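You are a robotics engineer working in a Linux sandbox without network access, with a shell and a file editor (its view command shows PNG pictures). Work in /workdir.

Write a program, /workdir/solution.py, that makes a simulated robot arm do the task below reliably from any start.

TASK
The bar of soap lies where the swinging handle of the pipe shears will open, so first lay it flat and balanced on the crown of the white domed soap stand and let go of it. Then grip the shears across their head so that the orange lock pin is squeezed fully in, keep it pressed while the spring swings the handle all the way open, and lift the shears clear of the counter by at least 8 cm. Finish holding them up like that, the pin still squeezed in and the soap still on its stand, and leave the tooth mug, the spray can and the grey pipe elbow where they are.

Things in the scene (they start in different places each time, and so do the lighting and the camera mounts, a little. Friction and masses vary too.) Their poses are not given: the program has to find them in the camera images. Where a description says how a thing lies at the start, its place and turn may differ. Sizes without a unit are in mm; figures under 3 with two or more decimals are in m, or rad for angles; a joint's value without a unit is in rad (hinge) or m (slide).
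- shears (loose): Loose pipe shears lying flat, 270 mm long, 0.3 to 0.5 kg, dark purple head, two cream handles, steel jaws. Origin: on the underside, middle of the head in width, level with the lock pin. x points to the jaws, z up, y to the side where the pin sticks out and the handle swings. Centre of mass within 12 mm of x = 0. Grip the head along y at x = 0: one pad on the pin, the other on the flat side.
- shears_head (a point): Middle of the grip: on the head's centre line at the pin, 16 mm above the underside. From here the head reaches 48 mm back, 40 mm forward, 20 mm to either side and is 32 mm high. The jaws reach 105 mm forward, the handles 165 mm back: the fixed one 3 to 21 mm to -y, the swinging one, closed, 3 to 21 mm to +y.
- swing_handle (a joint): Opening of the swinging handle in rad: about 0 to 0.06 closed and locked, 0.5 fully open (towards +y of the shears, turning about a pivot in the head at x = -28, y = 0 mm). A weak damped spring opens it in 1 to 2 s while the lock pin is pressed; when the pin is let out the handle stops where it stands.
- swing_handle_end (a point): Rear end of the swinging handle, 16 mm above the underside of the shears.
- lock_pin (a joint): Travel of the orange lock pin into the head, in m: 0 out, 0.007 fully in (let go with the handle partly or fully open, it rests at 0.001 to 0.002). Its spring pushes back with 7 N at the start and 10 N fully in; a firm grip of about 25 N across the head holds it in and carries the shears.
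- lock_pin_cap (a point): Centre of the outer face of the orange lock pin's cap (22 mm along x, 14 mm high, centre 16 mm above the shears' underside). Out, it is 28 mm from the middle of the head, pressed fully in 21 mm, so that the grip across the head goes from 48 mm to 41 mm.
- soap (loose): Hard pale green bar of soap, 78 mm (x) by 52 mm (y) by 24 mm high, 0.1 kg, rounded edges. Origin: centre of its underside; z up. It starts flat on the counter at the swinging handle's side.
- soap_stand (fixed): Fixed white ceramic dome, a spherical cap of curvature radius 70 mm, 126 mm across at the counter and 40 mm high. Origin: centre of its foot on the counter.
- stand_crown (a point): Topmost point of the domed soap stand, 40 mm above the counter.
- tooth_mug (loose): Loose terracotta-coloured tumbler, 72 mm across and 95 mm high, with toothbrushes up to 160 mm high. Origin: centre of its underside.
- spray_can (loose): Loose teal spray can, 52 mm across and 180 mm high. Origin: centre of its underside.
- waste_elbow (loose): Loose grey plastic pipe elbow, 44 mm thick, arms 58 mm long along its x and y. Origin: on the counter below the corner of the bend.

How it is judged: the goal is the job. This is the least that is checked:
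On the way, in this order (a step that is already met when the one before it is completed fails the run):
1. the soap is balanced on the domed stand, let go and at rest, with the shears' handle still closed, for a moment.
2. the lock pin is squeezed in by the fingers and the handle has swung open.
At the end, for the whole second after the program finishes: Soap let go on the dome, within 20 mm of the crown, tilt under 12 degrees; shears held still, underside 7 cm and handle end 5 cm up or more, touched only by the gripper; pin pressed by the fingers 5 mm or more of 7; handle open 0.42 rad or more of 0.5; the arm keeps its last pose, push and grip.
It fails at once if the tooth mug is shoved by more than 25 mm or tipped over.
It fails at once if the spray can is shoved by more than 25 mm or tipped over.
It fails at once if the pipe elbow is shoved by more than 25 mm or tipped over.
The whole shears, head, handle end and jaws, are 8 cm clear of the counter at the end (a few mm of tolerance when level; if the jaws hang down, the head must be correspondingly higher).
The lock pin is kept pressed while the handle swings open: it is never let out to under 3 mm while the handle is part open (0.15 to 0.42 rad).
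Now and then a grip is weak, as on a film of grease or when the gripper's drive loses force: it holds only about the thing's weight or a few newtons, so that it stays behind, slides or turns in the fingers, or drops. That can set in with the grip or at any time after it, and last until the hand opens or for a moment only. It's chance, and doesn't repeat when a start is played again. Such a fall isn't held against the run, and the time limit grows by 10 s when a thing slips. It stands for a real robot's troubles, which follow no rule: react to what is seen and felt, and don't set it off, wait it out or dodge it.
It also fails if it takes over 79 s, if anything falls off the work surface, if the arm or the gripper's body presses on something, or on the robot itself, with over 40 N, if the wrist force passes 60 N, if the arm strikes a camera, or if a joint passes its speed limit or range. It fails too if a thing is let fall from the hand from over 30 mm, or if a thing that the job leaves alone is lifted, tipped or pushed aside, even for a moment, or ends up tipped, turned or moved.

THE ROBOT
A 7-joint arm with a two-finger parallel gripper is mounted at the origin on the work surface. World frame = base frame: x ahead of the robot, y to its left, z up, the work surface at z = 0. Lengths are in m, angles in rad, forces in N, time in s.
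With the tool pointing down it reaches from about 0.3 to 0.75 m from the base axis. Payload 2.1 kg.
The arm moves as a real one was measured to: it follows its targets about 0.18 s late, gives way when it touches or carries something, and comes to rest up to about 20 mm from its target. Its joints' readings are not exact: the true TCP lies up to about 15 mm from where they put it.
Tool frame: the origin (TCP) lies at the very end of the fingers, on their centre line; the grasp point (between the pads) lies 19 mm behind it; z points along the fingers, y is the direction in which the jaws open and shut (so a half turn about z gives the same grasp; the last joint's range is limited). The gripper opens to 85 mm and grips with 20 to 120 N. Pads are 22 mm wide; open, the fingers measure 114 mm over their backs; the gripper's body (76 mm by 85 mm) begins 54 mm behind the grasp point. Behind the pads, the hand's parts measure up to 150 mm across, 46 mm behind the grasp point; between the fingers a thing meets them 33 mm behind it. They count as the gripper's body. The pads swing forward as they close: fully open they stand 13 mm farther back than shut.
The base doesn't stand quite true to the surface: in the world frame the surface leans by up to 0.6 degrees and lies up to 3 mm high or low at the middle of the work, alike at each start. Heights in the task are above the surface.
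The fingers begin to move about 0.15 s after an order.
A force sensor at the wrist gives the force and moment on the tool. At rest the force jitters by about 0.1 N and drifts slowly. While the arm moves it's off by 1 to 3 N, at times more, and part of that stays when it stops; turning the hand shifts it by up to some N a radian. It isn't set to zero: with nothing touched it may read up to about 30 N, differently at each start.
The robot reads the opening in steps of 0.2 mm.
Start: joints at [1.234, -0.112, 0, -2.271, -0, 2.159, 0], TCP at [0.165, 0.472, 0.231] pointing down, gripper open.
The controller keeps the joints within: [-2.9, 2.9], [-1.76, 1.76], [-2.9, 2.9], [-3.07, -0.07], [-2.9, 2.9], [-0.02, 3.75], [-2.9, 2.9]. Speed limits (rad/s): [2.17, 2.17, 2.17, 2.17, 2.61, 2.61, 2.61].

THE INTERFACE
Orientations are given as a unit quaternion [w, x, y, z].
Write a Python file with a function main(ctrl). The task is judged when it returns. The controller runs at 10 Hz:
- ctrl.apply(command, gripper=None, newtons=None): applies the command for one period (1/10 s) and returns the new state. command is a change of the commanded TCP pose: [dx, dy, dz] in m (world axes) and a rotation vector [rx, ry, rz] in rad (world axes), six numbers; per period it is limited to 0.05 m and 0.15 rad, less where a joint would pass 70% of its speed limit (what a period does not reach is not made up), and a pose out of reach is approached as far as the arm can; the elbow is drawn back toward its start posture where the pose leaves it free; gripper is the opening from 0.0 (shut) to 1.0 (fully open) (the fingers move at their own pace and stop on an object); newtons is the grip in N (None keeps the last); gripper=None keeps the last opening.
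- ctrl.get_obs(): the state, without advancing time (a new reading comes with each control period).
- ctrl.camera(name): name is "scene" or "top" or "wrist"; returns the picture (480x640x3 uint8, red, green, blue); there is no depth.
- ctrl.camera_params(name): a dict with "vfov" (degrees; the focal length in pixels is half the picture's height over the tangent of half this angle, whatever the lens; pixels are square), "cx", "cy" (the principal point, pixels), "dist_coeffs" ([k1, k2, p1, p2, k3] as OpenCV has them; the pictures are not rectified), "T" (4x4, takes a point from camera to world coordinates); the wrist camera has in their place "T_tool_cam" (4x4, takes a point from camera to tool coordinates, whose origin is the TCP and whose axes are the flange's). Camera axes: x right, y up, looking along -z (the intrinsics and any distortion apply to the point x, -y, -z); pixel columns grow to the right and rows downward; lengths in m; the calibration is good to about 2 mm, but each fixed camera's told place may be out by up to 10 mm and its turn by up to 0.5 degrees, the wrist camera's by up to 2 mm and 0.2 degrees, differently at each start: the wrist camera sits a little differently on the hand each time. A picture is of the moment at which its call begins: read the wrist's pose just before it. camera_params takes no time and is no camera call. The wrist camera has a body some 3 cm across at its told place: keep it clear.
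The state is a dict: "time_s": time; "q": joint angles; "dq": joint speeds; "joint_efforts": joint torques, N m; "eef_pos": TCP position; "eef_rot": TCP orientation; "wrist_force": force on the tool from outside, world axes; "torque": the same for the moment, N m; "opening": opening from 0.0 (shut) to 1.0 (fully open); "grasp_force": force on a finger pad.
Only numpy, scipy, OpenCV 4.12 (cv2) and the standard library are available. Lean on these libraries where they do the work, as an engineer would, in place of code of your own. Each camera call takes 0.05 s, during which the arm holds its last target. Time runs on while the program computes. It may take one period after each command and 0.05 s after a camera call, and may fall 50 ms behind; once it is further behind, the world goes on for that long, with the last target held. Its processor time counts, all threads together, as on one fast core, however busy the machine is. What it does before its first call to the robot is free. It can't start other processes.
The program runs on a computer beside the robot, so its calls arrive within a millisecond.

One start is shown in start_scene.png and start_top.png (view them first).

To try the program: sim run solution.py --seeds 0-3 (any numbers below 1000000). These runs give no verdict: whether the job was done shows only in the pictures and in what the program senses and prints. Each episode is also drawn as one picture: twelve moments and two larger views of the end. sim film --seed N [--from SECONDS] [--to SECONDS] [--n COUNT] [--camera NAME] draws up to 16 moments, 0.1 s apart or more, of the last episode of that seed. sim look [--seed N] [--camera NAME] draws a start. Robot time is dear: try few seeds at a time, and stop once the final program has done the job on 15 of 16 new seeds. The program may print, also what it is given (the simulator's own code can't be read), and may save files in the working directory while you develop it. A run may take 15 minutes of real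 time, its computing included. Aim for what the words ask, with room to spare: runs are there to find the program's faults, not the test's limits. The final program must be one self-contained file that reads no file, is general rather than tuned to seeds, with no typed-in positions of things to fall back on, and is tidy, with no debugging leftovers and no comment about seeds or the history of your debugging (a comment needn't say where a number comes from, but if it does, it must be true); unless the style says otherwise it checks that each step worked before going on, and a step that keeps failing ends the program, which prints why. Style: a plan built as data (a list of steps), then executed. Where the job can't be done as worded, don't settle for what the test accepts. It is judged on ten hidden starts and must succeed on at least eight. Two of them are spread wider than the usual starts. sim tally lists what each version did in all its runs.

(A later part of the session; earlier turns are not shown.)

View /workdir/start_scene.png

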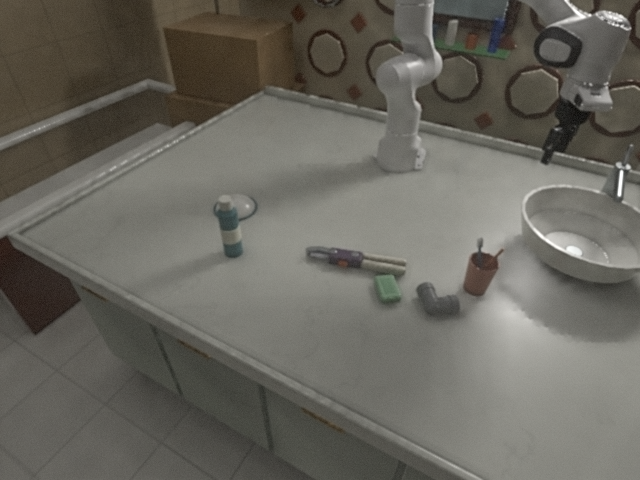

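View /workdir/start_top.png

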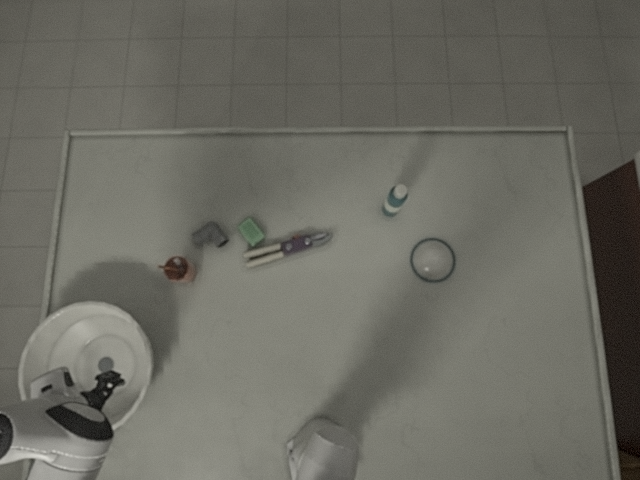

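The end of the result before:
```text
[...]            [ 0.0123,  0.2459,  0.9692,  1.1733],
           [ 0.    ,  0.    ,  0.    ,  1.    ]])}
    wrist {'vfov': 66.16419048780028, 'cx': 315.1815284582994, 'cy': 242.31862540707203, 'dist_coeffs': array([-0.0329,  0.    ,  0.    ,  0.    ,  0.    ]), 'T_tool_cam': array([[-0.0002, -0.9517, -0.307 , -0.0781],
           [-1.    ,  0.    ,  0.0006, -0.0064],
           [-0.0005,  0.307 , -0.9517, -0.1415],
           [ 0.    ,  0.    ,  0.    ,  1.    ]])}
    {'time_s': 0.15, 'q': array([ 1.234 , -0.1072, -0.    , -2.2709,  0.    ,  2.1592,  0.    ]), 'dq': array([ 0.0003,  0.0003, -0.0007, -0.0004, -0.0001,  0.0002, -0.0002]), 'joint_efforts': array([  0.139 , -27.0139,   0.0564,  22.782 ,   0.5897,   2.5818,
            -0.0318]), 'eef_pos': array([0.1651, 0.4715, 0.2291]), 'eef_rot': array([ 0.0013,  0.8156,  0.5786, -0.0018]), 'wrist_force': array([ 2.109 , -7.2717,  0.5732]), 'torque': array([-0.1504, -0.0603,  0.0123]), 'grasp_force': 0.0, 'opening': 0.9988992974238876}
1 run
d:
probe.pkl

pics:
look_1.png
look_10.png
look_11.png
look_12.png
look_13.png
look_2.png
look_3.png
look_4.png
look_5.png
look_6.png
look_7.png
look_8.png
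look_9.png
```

```bash
cd /workdir; python3 -c "
import cv2,numpy as np
im=[cv2.resize(cv2.imread(f'pics/look_{i}.png')[130:310,170:490],None,fx=3,fy=3,interpolation=cv2.INTER_CUBIC) for i in (1,2,3,6,8,12)]
cv2.imwrite('m.png',np.vstack([np.hstack(im[i:i+2]) for i in range(0,6,2)]))"
```

View /workdir/m.png

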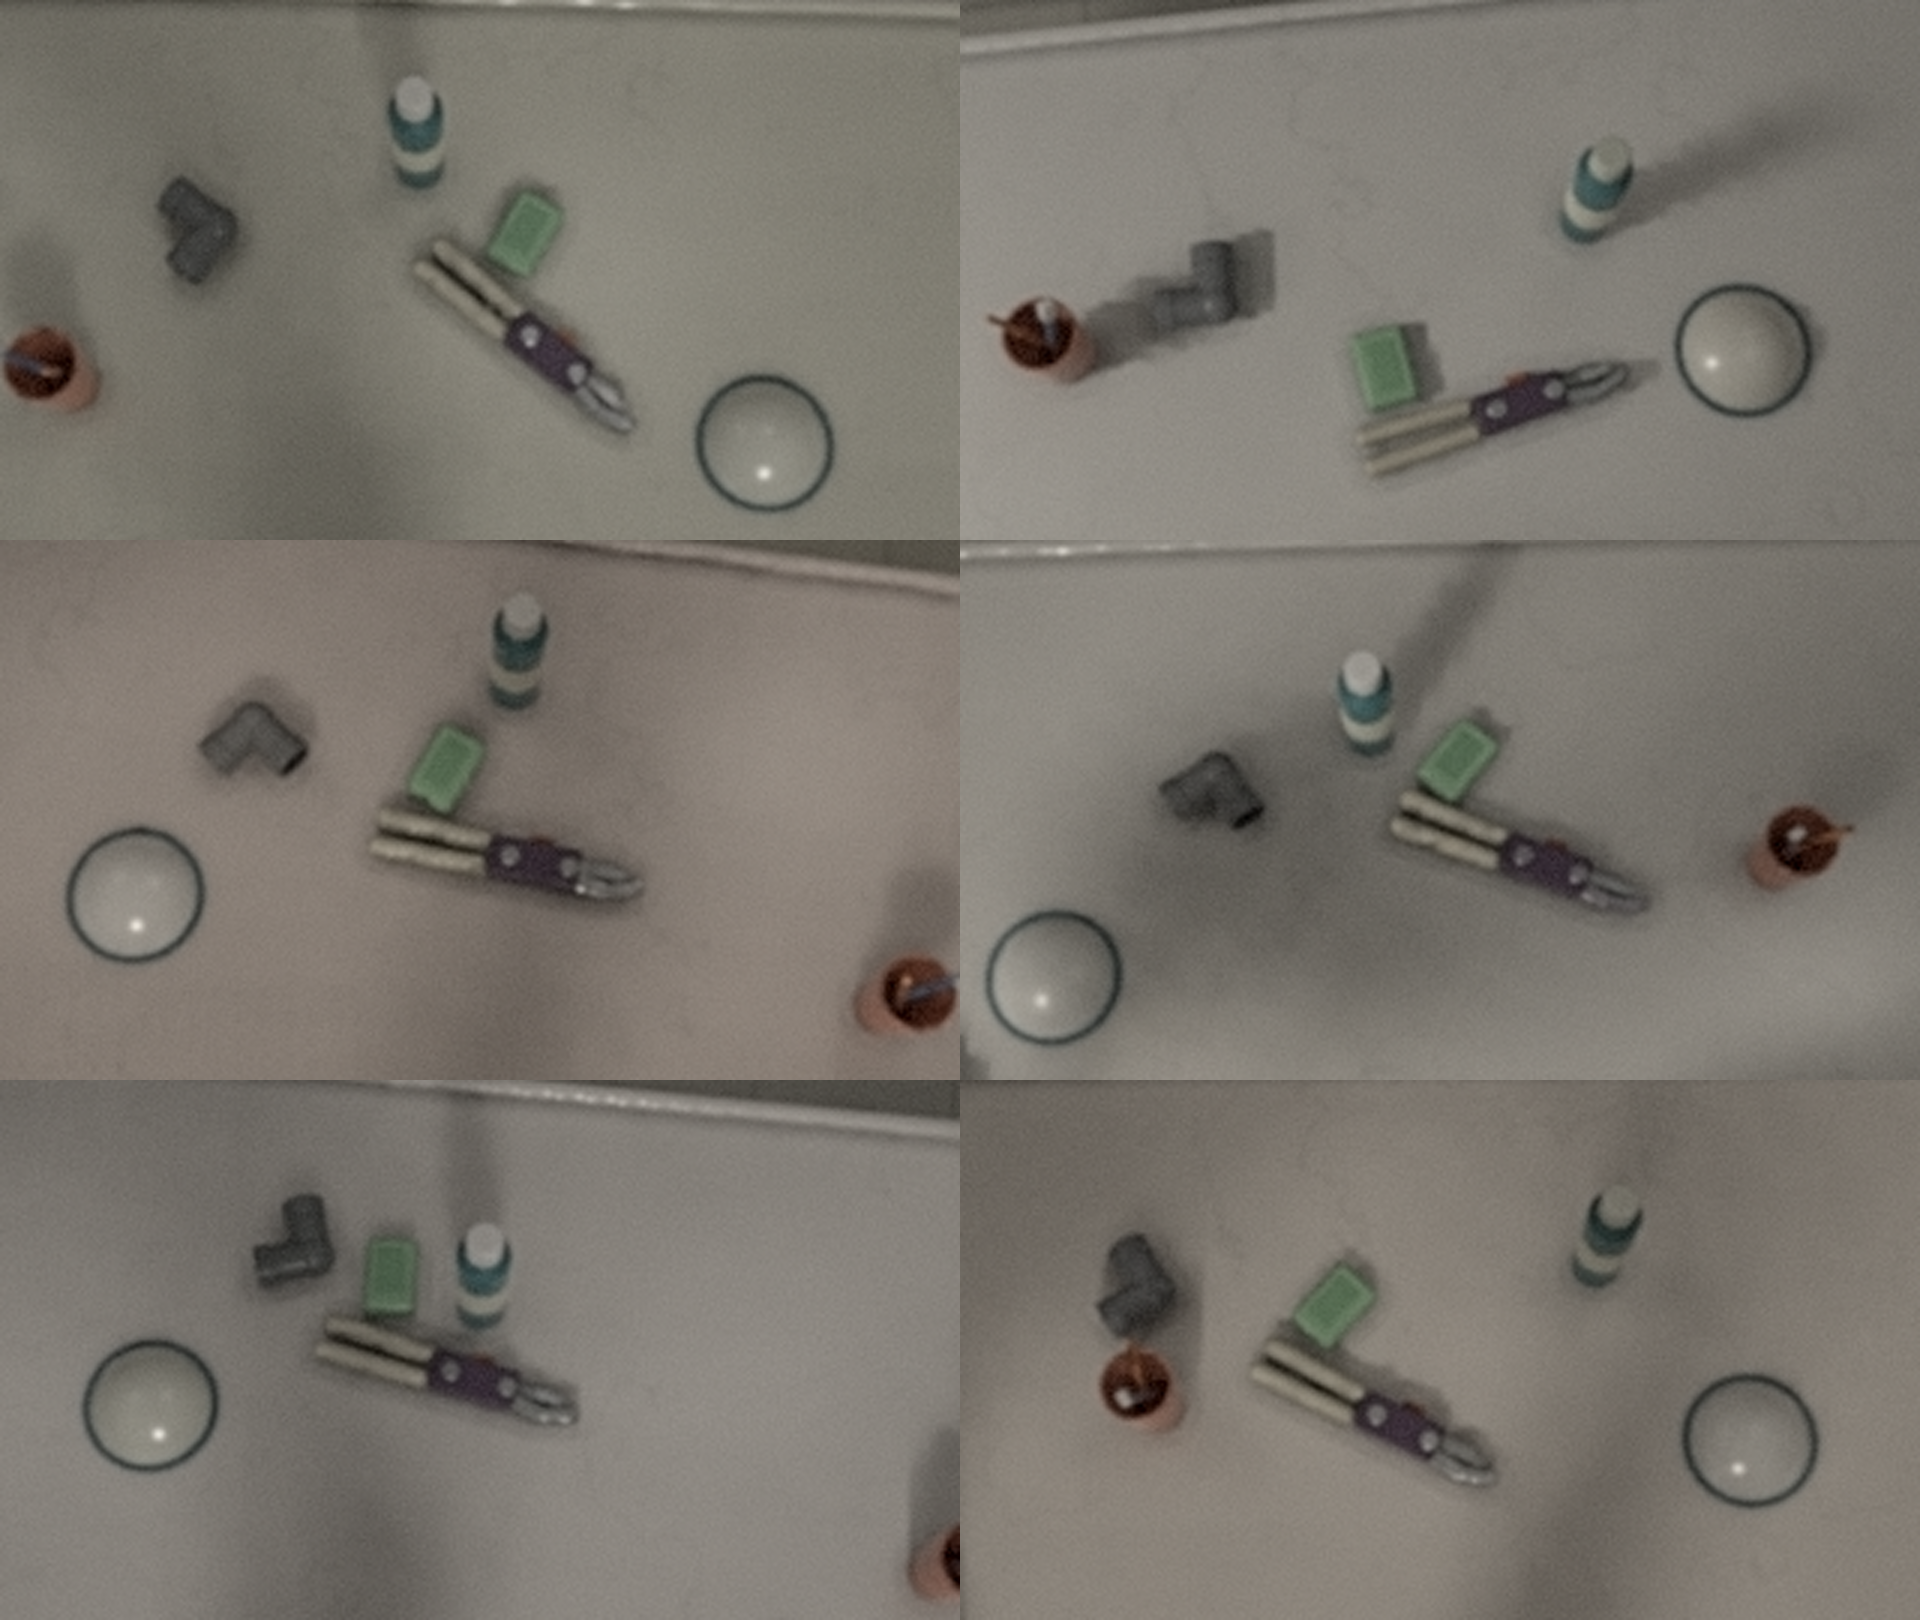

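```bash
cd /workdir; mkdir -p looks; for i in $(seq 1 12); do cp pics/look_$i.png looks/top_$((i-1)).png; done; time for s in $(seq 12 71); do f=$(sim look --seed $s --camera top | awk '{print $2}'); mv $f looks/top_$s.png; done
python3 -c "
import cv2,numpy as np
for k in range(2):
  im=[]
  for s in range(12+30*k,42+30*k):
    a=cv2.imread(f'looks/top_{s}.png')[110:350,120:520].copy(); cv2.putText(a,str(s),(5,20),0,.7,(0,255,255),2); im.append(a)
  cv2.imwrite(f'm{k}.png',np.vstack([np.hstack(im[i:i+5]) for i in range(0,30,5)]))"
```

View /workdir/m0.png

View /workdir/m1.png

```text

real	1m46.021s
user	0m1.632s
sys	0m0.475s
```

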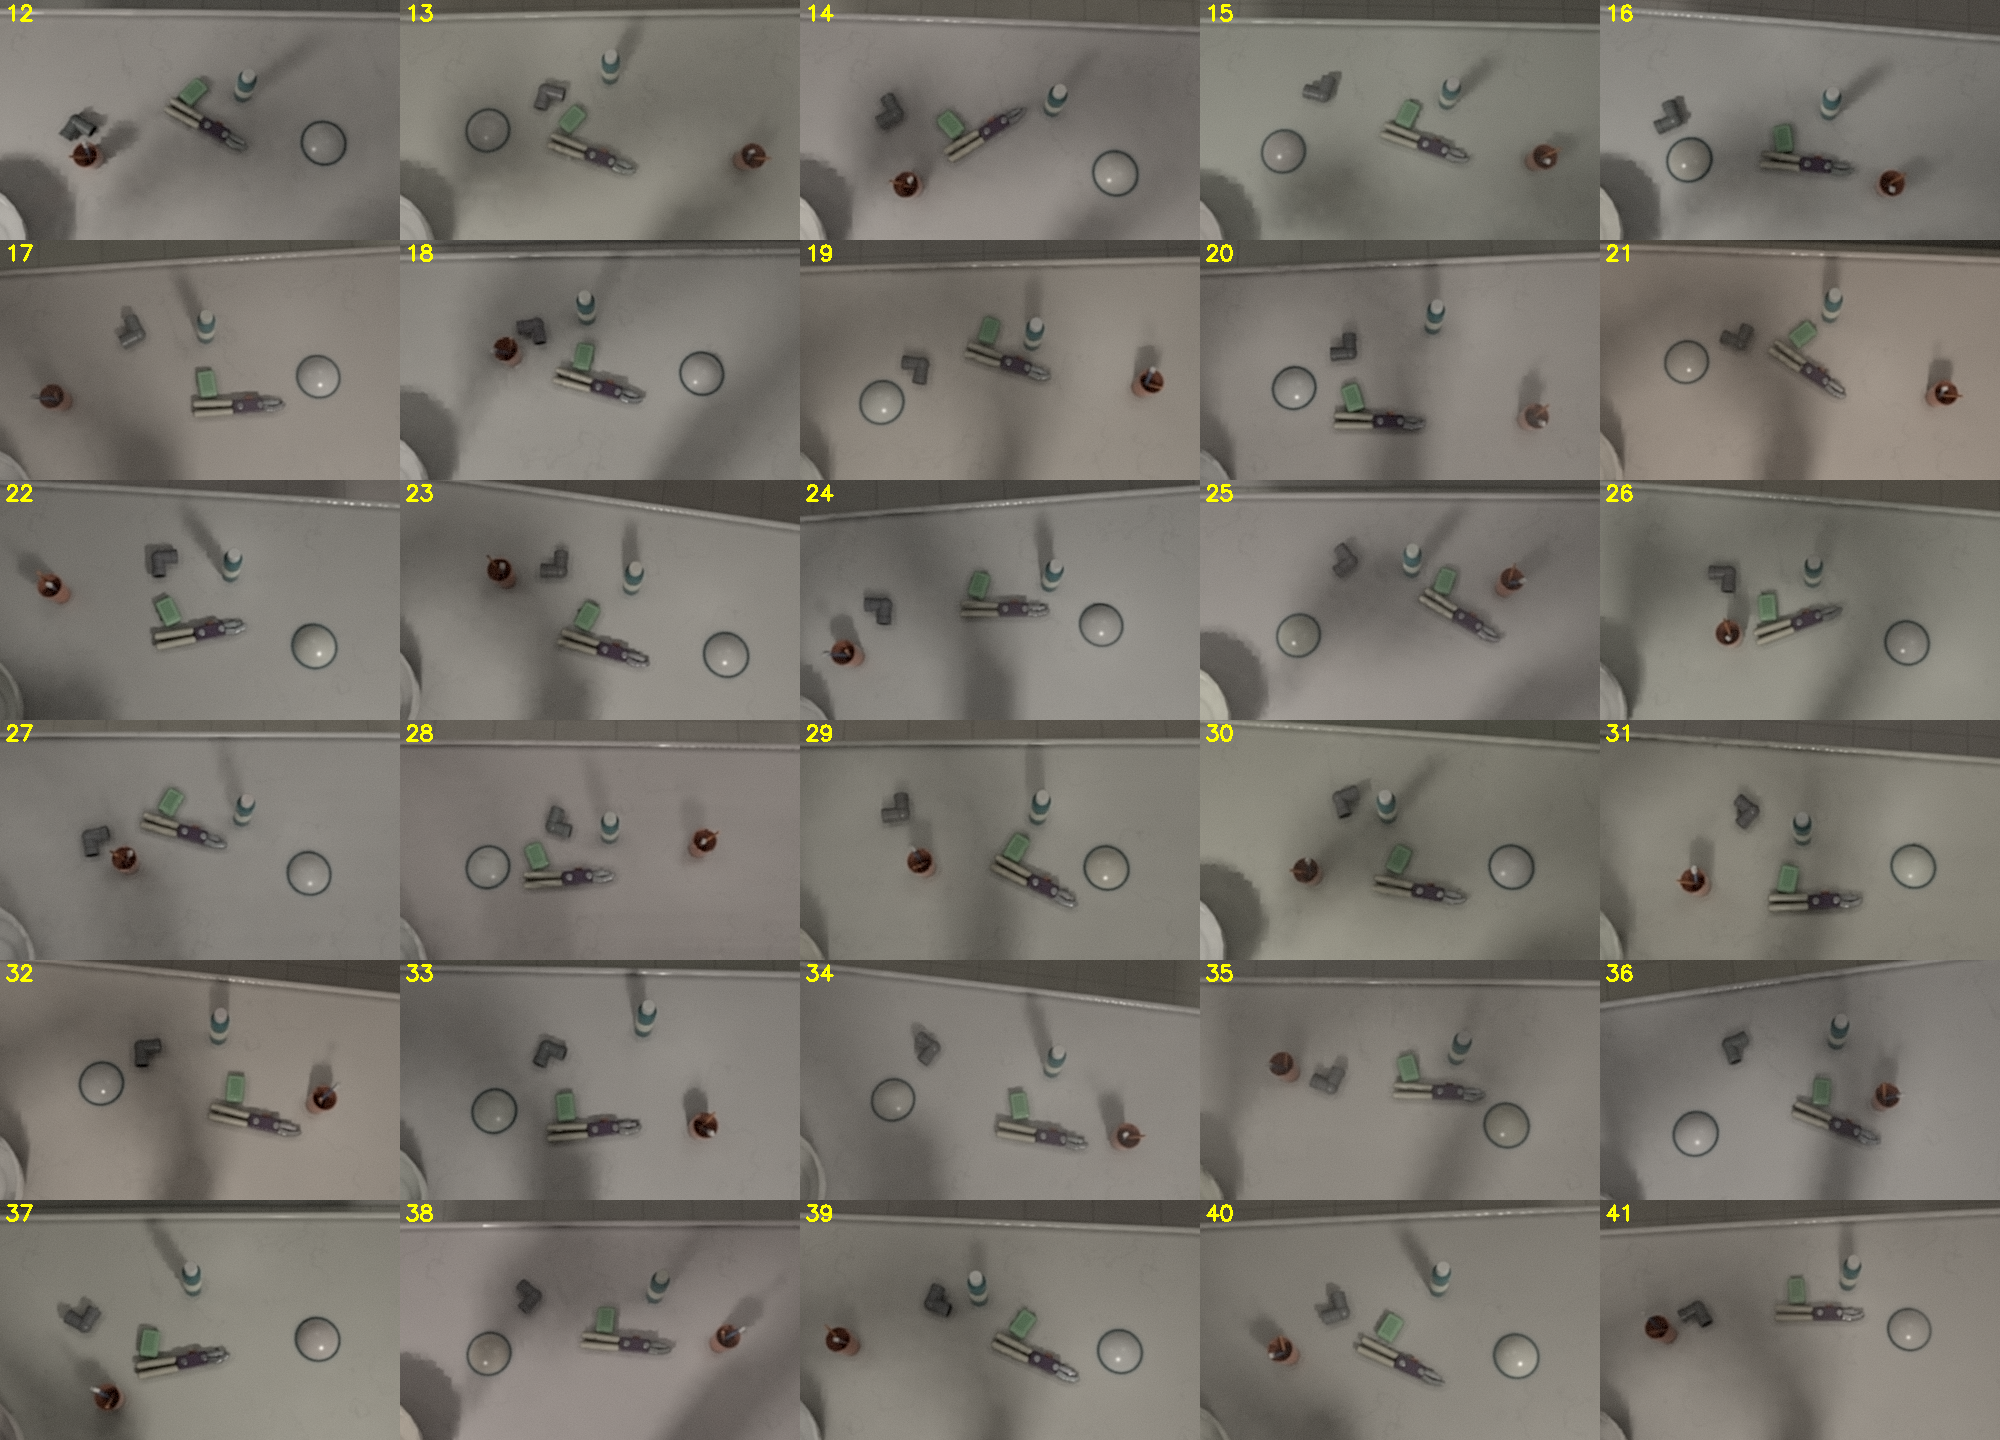

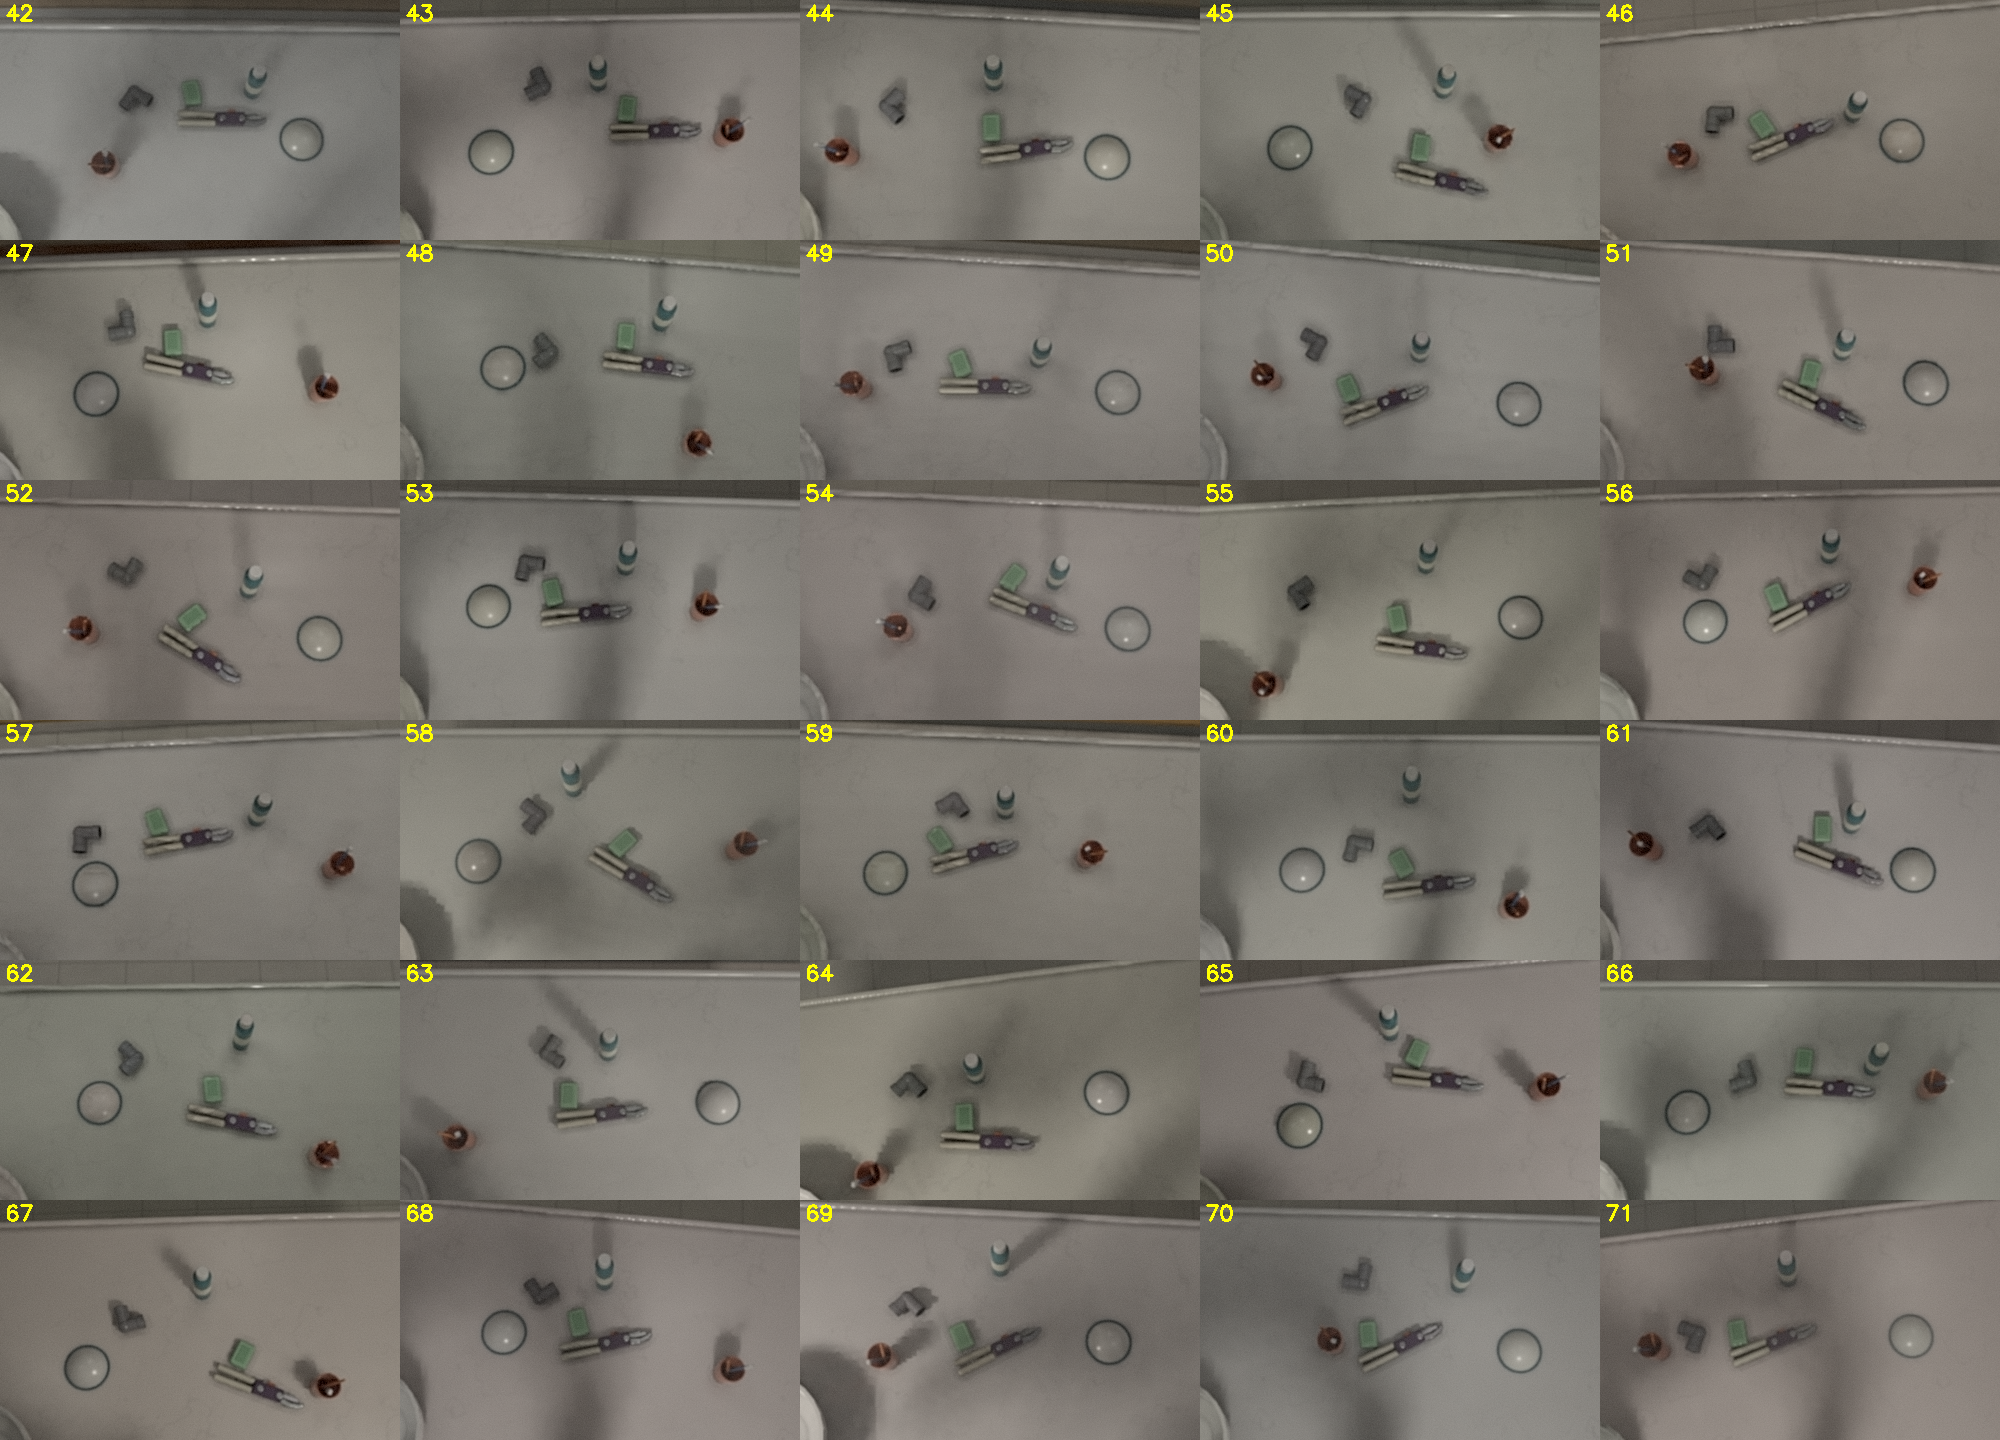

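```bash
cd /workdir; cat > col.py <<'E'
import cv2,numpy as np
def chroma(im,s=0.8):
    f=cv2.GaussianBlur(im.astype(np.float32),(0,0),s)+4
    ref=np.median(f[150:400:4,150:500:4].reshape(-1,3),0)
    L=np.log(f/ref)
    return L[...,0]-L[...,1], L[...,2]-L[...,1], L.mean(-1)
import matplotlib
E
python3 -c "import matplotlib" ; sed -i '$d' col.py; python3 -c "
from col import *
pts={0:dict(soap=(345,207),head=(352,249),can=(309,172),canlo=(309,188),mug=(196,260),mugin=(183,250),elb=(236,207),ring=(403,278),pin=(359,242),handle=(320,224)),
2:dict(soap=(319,206),head=(348,239),can=(343,166),canlo=(342,182),mug=(462,288),mugin=(476,276),elb=(254,191),ring=(193,248),pin=(351,230),handle=(310,226)),
7:dict(soap=(300,195),head=(329,228),can=(331,192),canlo=(331,209),mug=(479,293),mugin=(492,284),elb=(271,184),ring=(198,238),pin=(331,224),handle=(290,215))}
for s,P in pts.items():
  im=cv2.imread(f'looks/top_{s}.png')[...,::-1]
  a,b,l=chroma(im)
  for k,(x,y) in P.items(): print(s,k,im[y,x],np.round([a[y,x],b[y,x],l[y,x]],2))
  print(a[300:340,350:450].std())
"
```

```text
0 soap [ 89 110  87] [-0.23 -0.14 -0.23]
0 head [59 49 59] [ 0.14  0.25 -0.68]
0 can [70 88 86] [-0.23  0.07 -0.38]
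0 canlo [72 82 76] [-0.13  0.02 -0.4 ]
0 mug [112  84  71] [ 0.25 -0.07 -0.29]
0 mugin [50 32 30] [ 0.35  0.03 -1.  ]
0 elb [61 61 59] [-0.02  0.05 -0.66]
0 ring [60 64 59] [-0.07  0.01 -0.52]
0 pin [93 73 64] [ 0.19 -0.03 -0.44]
0 handle [107 103  92] [ 0.01 -0.03 -0.2 ]
0.0042107417
2 soap [ 81 101  77] [-0.28 -0.19 -0.31]
2 head [50 40 47] [ 0.13  0.22 -0.91]
2 can [40 54 52] [-0.33  0.04 -0.81]
2 canlo [52 57 53] [-0.14  0.   -0.65]
2 mug [122  88  76] [ 0.23 -0.07 -0.23]
2 mugin [74 45 35] [ 0.4  -0.16 -0.88]
2 elb [92 89 85] [-0.04  0.03 -0.32]
2 ring [69 69 64] [-0.07  0.01 -0.42]
2 pin [54 39 36] [ 0.19  0.   -0.88]
2 handle [138 132 118] [-0.03 -0.04  0.05]
0.0026408497
7 soap [73 92 72] [-0.26 -0.19 -0.46]
7 head [54 44 54] [ 0.16  0.23 -0.87]
7 can [105 114 112] [-0.12  0.03 -0.16]
7 canlo [73 80 76] [-0.12  0.   -0.5 ]
7 mug [109  84  74] [ 0.22 -0.07 -0.35]
7 mugin [60 37 32] [ 0.39 -0.08 -1.04]
7 elb [42 43 41] [-0.05  0.01 -0.91]
7 ring [62 64 61] [-0.06  0.   -0.52]
7 pin [48 34 36] [ 0.24  0.09 -1.04]
7 handle [95 91 81] [ 0.01 -0.06 -0.35]
0.0015864507
Traceback (most recent call last):
  File "<string>", line 1, in <module>
    import matplotlib
ModuleNotFoundError: No module named 'matplotlib'
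```

```bash
cd /workdir; cat > probe2.py <<'E'
import numpy as np, cv2, pickle
from scipy.spatial.transform import Rotation as Rot
def back(p,uv,z):
    f=240/np.tan(np.radians(p['vfov'])/2);K=np.array([[f,0,p['cx']],[0,f,p['cy']],[0,0,1]])
    n=cv2.undistortPoints(np.array(uv,float).reshape(-1,1,2),K,p['dist_coeffs']).reshape(-1,2)
    d=np.c_[n[:,0],-n[:,1],-np.ones(len(n))]@p['T'][:3,:3].T;o=p['T'][:3,3]
    return o+d*((z-o[2])/d[:,2])[:,None]
def R_of(o): return Rot.from_quat(o['eef_rot'],scalar_first=True)
def down(yaw): return Rot.from_euler('z',yaw)*Rot.from_euler('x',np.pi)
def main(ctrl):
    np.set_printoptions(precision=4,suppress=True,linewidth=200)
    P={n:ctrl.camera_params(n) for n in ("scene","top","wrist")}
    D=dict(P=P,shots=[],log=[],top=ctrl.camera('top'),scene=ctrl.camera('scene'))
    o=ctrl.get_obs(); S=dict(p=o['eef_pos'].copy(),R=R_of(o))
    def step(p,R,g=None):
        o=ctrl.apply(np.r_[p-S['p'],(R*S['R'].inv()).as_rotvec()],g); S['p']=p;S['R']=R
        D['log'].append((p,R.as_quat(),o)); return o
    def go(p,R,T,hold=10,g=None):
        p0,R0=S['p'],S['R'];w=(R*R0.inv()).as_rotvec();n=int(T*10);p=np.array(p)
        for i in range(1,n+1):
            s=i/n;s=s*s*(3-2*s);step(p0+s*(p-p0),Rot.from_rotvec(w*s)*R0,g)
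        for i in range(hold): o=step(p,R,g)
        print(round(o['time_s'],1),p,'err',(o['eef_pos']-p)*1e3,np.degrees((R_of(o)*R.inv()).as_rotvec()),o['q'],o['wrist_force'])
    def shot(n):
        o=ctrl.get_obs();D['shots'].append((n,o,ctrl.camera('wrist')))
    # pixel picks from the still picture of this start (probe only)
    soap=back(P['top'],[345,207],.024)[0];head=back(P['top'],[352,249],.03)[0];dome=back(P['top'],[425,277],0.0)[0]
    print(soap,head,dome)
    go(S['p']+[0,0,.05],S['R'],.6,0)
    go([*soap[:2],.25],down(-.55),2.5);shot('soap25')
    go([*soap[:2],.13],down(-.55),1.2);shot('soap13')
    go([*soap[:2],.06],down(-.55),1,g=.8);shot('soap6')
    go([*soap[:2],.063],down(-.55),.2,6)
    go([soap[0]+.003,soap[1],.063],down(-.55),.2,6)
    go([soap[0]+.003,soap[1]+.003,.063],down(-.55),.2,6)
    go([*soap[:2],.15],down(-.55),1,0)
    go([*dome[:2],.15],down(-.55),1.5);shot('dome15')
    go([*dome[:2],.07],down(-.55),1,g=.6);shot('dome7')
    go([*dome[:2],.15],down(-.55),1,0,g=1)
    go([*head[:2],.15],down(-2.3),2.5);shot('head15')
    go([*head[:2],.07],down(-2.3),1);shot('head7')
    pickle.dump(D,open('/workdir/d/p2.pkl','wb'))
E
sim run probe2.py --seeds 0; python3 -c "
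import pickle,cv2,numpy as np
D=pickle.load(open('d/p2.pkl','rb'))
im=[s[2][...,::-1] for s in D['shots']];im+=[D['scene'][...,::-1],D['top'][...,::-1]]
cv2.imwrite('m.png',np.vstack([np.hstack(im[i:i+3]) for i in range(0,9,3)]))"
```

View /workdir/m.png

```text
seed 0: stopped at 0.70 s: the program stopped with an error, or used up its computing time (0.7 s)
  peaks (forces smoothed over 0.04 s; joint_speed as a share of its limit): {'wrist_N': 0.86, 'joint_speed': 0.11}
  printed:
    Traceback (most recent call last):
      File "/workdir/probe2.py", line 29, in main
        go(S['p']+[0,0,.05],S['R'],.6,0)
        ~~^^^^^^^^^^^^^^^^^^^^^^^^^^^^^^
      File "/workdir/probe2.py", line 23, in go
        print(round(o['time_s'],1),p,'err',(o['eef_pos']-p)*1e3,np.degrees((R_of(o)*R.inv()).as_rotvec()),o['q'],o['wrist_force'])
                    ^
    UnboundLocalError: cannot access local variable 'o' where it is not associated with a value
    [ 0.6766 -0.0829  0.024 ] [ 0.5465 -0.1039  0.03  ] [ 0.4725 -0.3228  0.    ]
seed 0 drawn, picture: /workdir/pics/film_2_0.png
1 run
Traceback (most recent call last):
  File "<string>", line 3, in <module>
    D=pickle.load(open('d/p2.pkl','rb'))
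                  ~~~~^^^^^^^^^^^^^^^^^
FileNotFoundError: [Errno 2] No such file or directory: 'd/p2.pkl'
```

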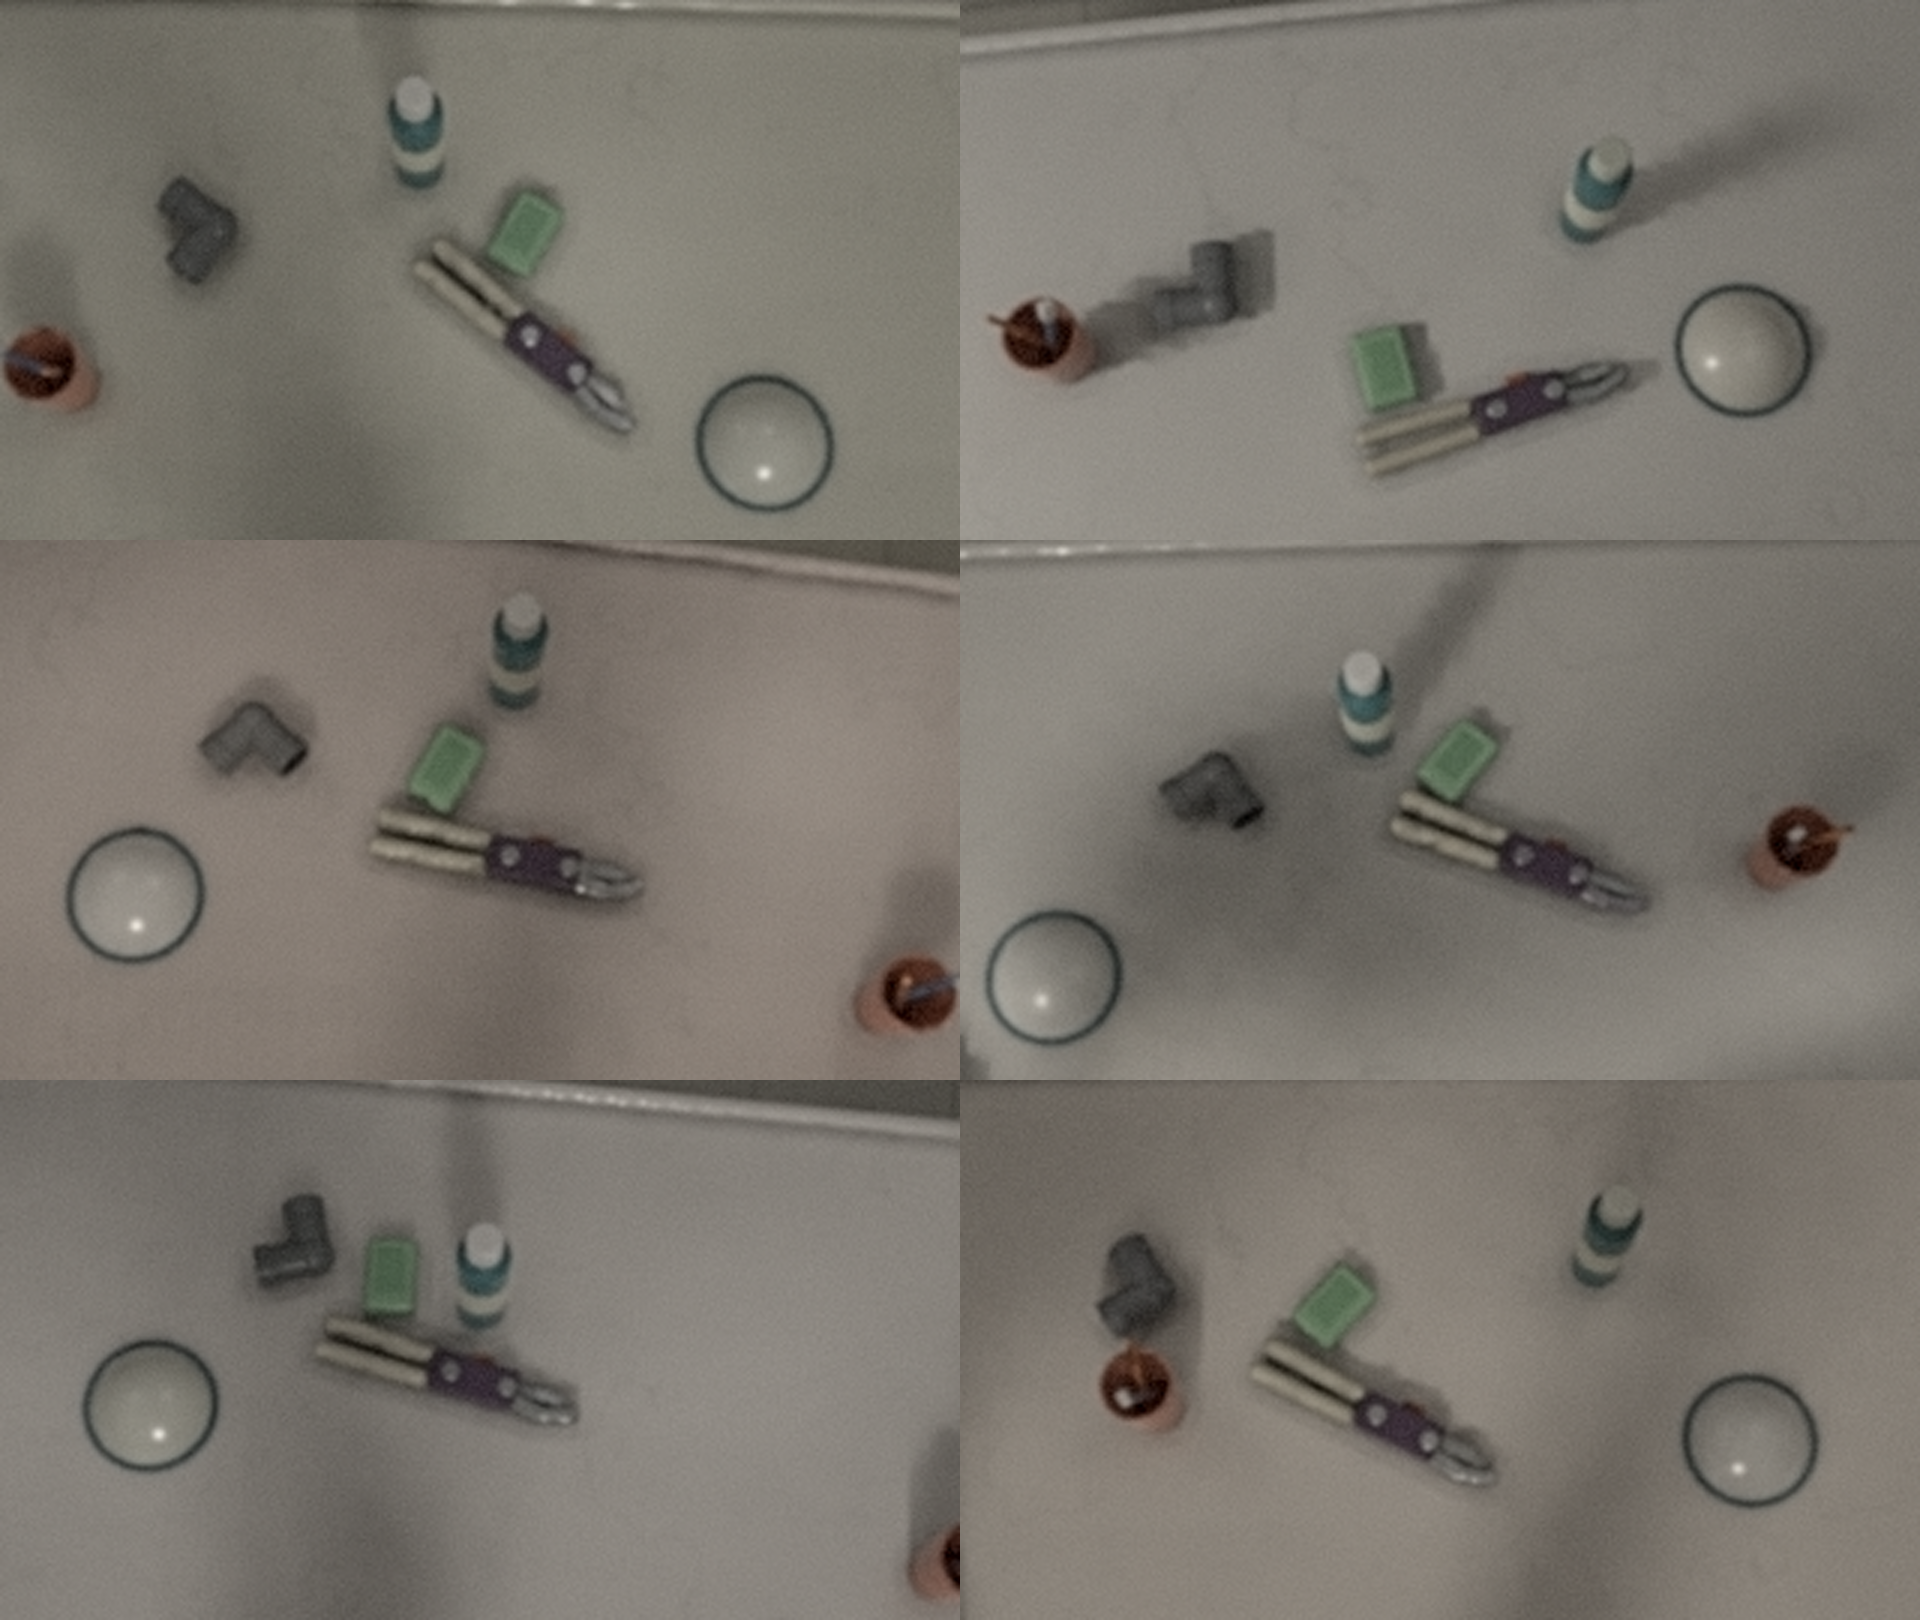

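```bash
cd /workdir; sed -i 's/;step(p0+s/;o=step(p0+s/' probe2.py; sim run probe2.py --seeds 0; python3 -c "
import pickle,cv2,numpy as np
D=pickle.load(open('d/p2.pkl','rb'))
im=[s[2][...,::-1] for s in D['shots']];im+=[D['scene'][...,::-1],D['top'][...,::-1]]
cv2.imwrite('m.png',np.vstack([np.hstack(im[i:i+3]) for i in range(0,9,3)]))"
```

View /workdir/m.png

```text
seed 0: ran (24.45 s)
  peaks (forces smoothed over 0.04 s; joint_speed as a share of its limit): {'wrist_N': 1.26, 'joint_speed': 0.5}
  printed:
    [ 0.6766 -0.0829  0.024 ] [ 0.5465 -0.1039  0.03  ] [ 0.4725 -0.3228  0.    ]
    0.7 [0.1651 0.4715 0.279 ] err [  1.0816   3.0276 -22.5697] [ 0.1964 -0.0699 -0.0023] [ 1.234  -0.1295 -0.     -2.2225 -0.      2.0922  0.    ] [  3.2289   7.7936 -12.6376]
    4.2 [ 0.6766 -0.0829  0.25  ] err [ 0.2052  2.8042 -6.8626] [ 0.3785 -0.6264  1.0233] [ 0.1288  0.4337 -0.3053 -1.5314  0.1455  1.9535  0.329 ] [  7.4148   1.6952 -12.7959]
    6.5 [ 0.6766 -0.0829  0.13  ] err [-0.9371  2.7185 -3.8952] [0.4295 0.4932 0.9235] [-0.0193  0.5452 -0.1192 -1.6423  0.0826  2.1732  0.365 ] [  7.4326   1.7208 -13.0554]
    8.5 [ 0.6766 -0.0829  0.06  ] err [-1.9653  2.6311 -2.4619] [0.3379 0.4766 0.8871] [-0.0698  0.6412 -0.0578 -1.6714  0.0529  2.3021  0.3827] [  7.761    1.78   -12.9262]
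    9.3 [ 0.6766 -0.0829  0.063 ] err [-2.068   2.6592 -5.6638] [0.336  0.5023 0.8913] [-0.0788  0.6413 -0.0474 -1.6714  0.0444  2.3022  0.3877] [  7.6207   1.4981 -12.9336]
    10.2 [ 0.6796 -0.0829  0.063 ] err [-5.0324  3.1198 -5.7278] [0.3478 0.5102 0.9043] [-0.0847  0.6412 -0.0398 -1.6713  0.0386  2.3022  0.3915] [  7.4971   1.3914 -12.9408]
    10.9 [ 0.6796 -0.0799  0.063 ] err [-4.7155  3.09   -5.7893] [0.363  0.5171 0.9025] [-0.0856  0.6412 -0.0338 -1.6713  0.0342  2.3022  0.3985] [  7.4442   1.5304 -12.899 ]
    11.9 [ 0.6766 -0.0829  0.15  ] err [  2.1281   3.274  -13.4842] [ 0.3552 -0.7728  0.8368] [-0.0922  0.5216 -0.0318 -1.6533  0.0291  2.187   0.399 ] [  8.4701   1.0385 -12.8322]
    14.4 [ 0.4725 -0.3228  0.15  ] err [ 2.1795 -0.3465 -4.7599] [ 0.0892  0.879  -0.7096] [-0.4859  0.223  -0.1127 -2.0842  0.0235  2.2921 -0.0492] [  7.1825   1.3333 -12.955 ]
    16.5 [ 0.4725 -0.3228  0.07  ] err [-1.8535  3.0675 -1.5633] [ 0.0901  0.6207 -0.6581] [-0.5381  0.3425 -0.0573 -2.1415  0.0235  2.4735 -0.0492] [  7.444    1.6259 -13.054 ]
    17.6 [ 0.4725 -0.3228  0.15  ] err [  2.4406   2.7345 -13.3349] [-0.0536 -0.7468 -0.7006] [-0.5487  0.2164 -0.0475 -2.124   0.0235  2.3514 -0.0492] [  7.5142   2.0795 -13.1717]
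    21.1 [ 0.5465 -0.1039  0.15  ] err [ 1.2159  1.6707 -5.9329] [ 0.597  -0.065   0.8992] [-0.2018  0.1706  0.0138 -2.1636  0.0112  2.3332  2.0883] [  0.778   -0.7475 -12.8412]
    23.1 [ 0.5465 -0.1039  0.07  ] err [-3.1015  2.9338 -1.7431] [0.8436 0.9982 0.8147] [-0.201   0.309   0.0138 -2.1922  0.0112  2.4812  2.089 ] [  0.7059  -0.3009 -12.7905]
seed 0 drawn, picture: /workdir/pics/film_3_0.png
1 run
```

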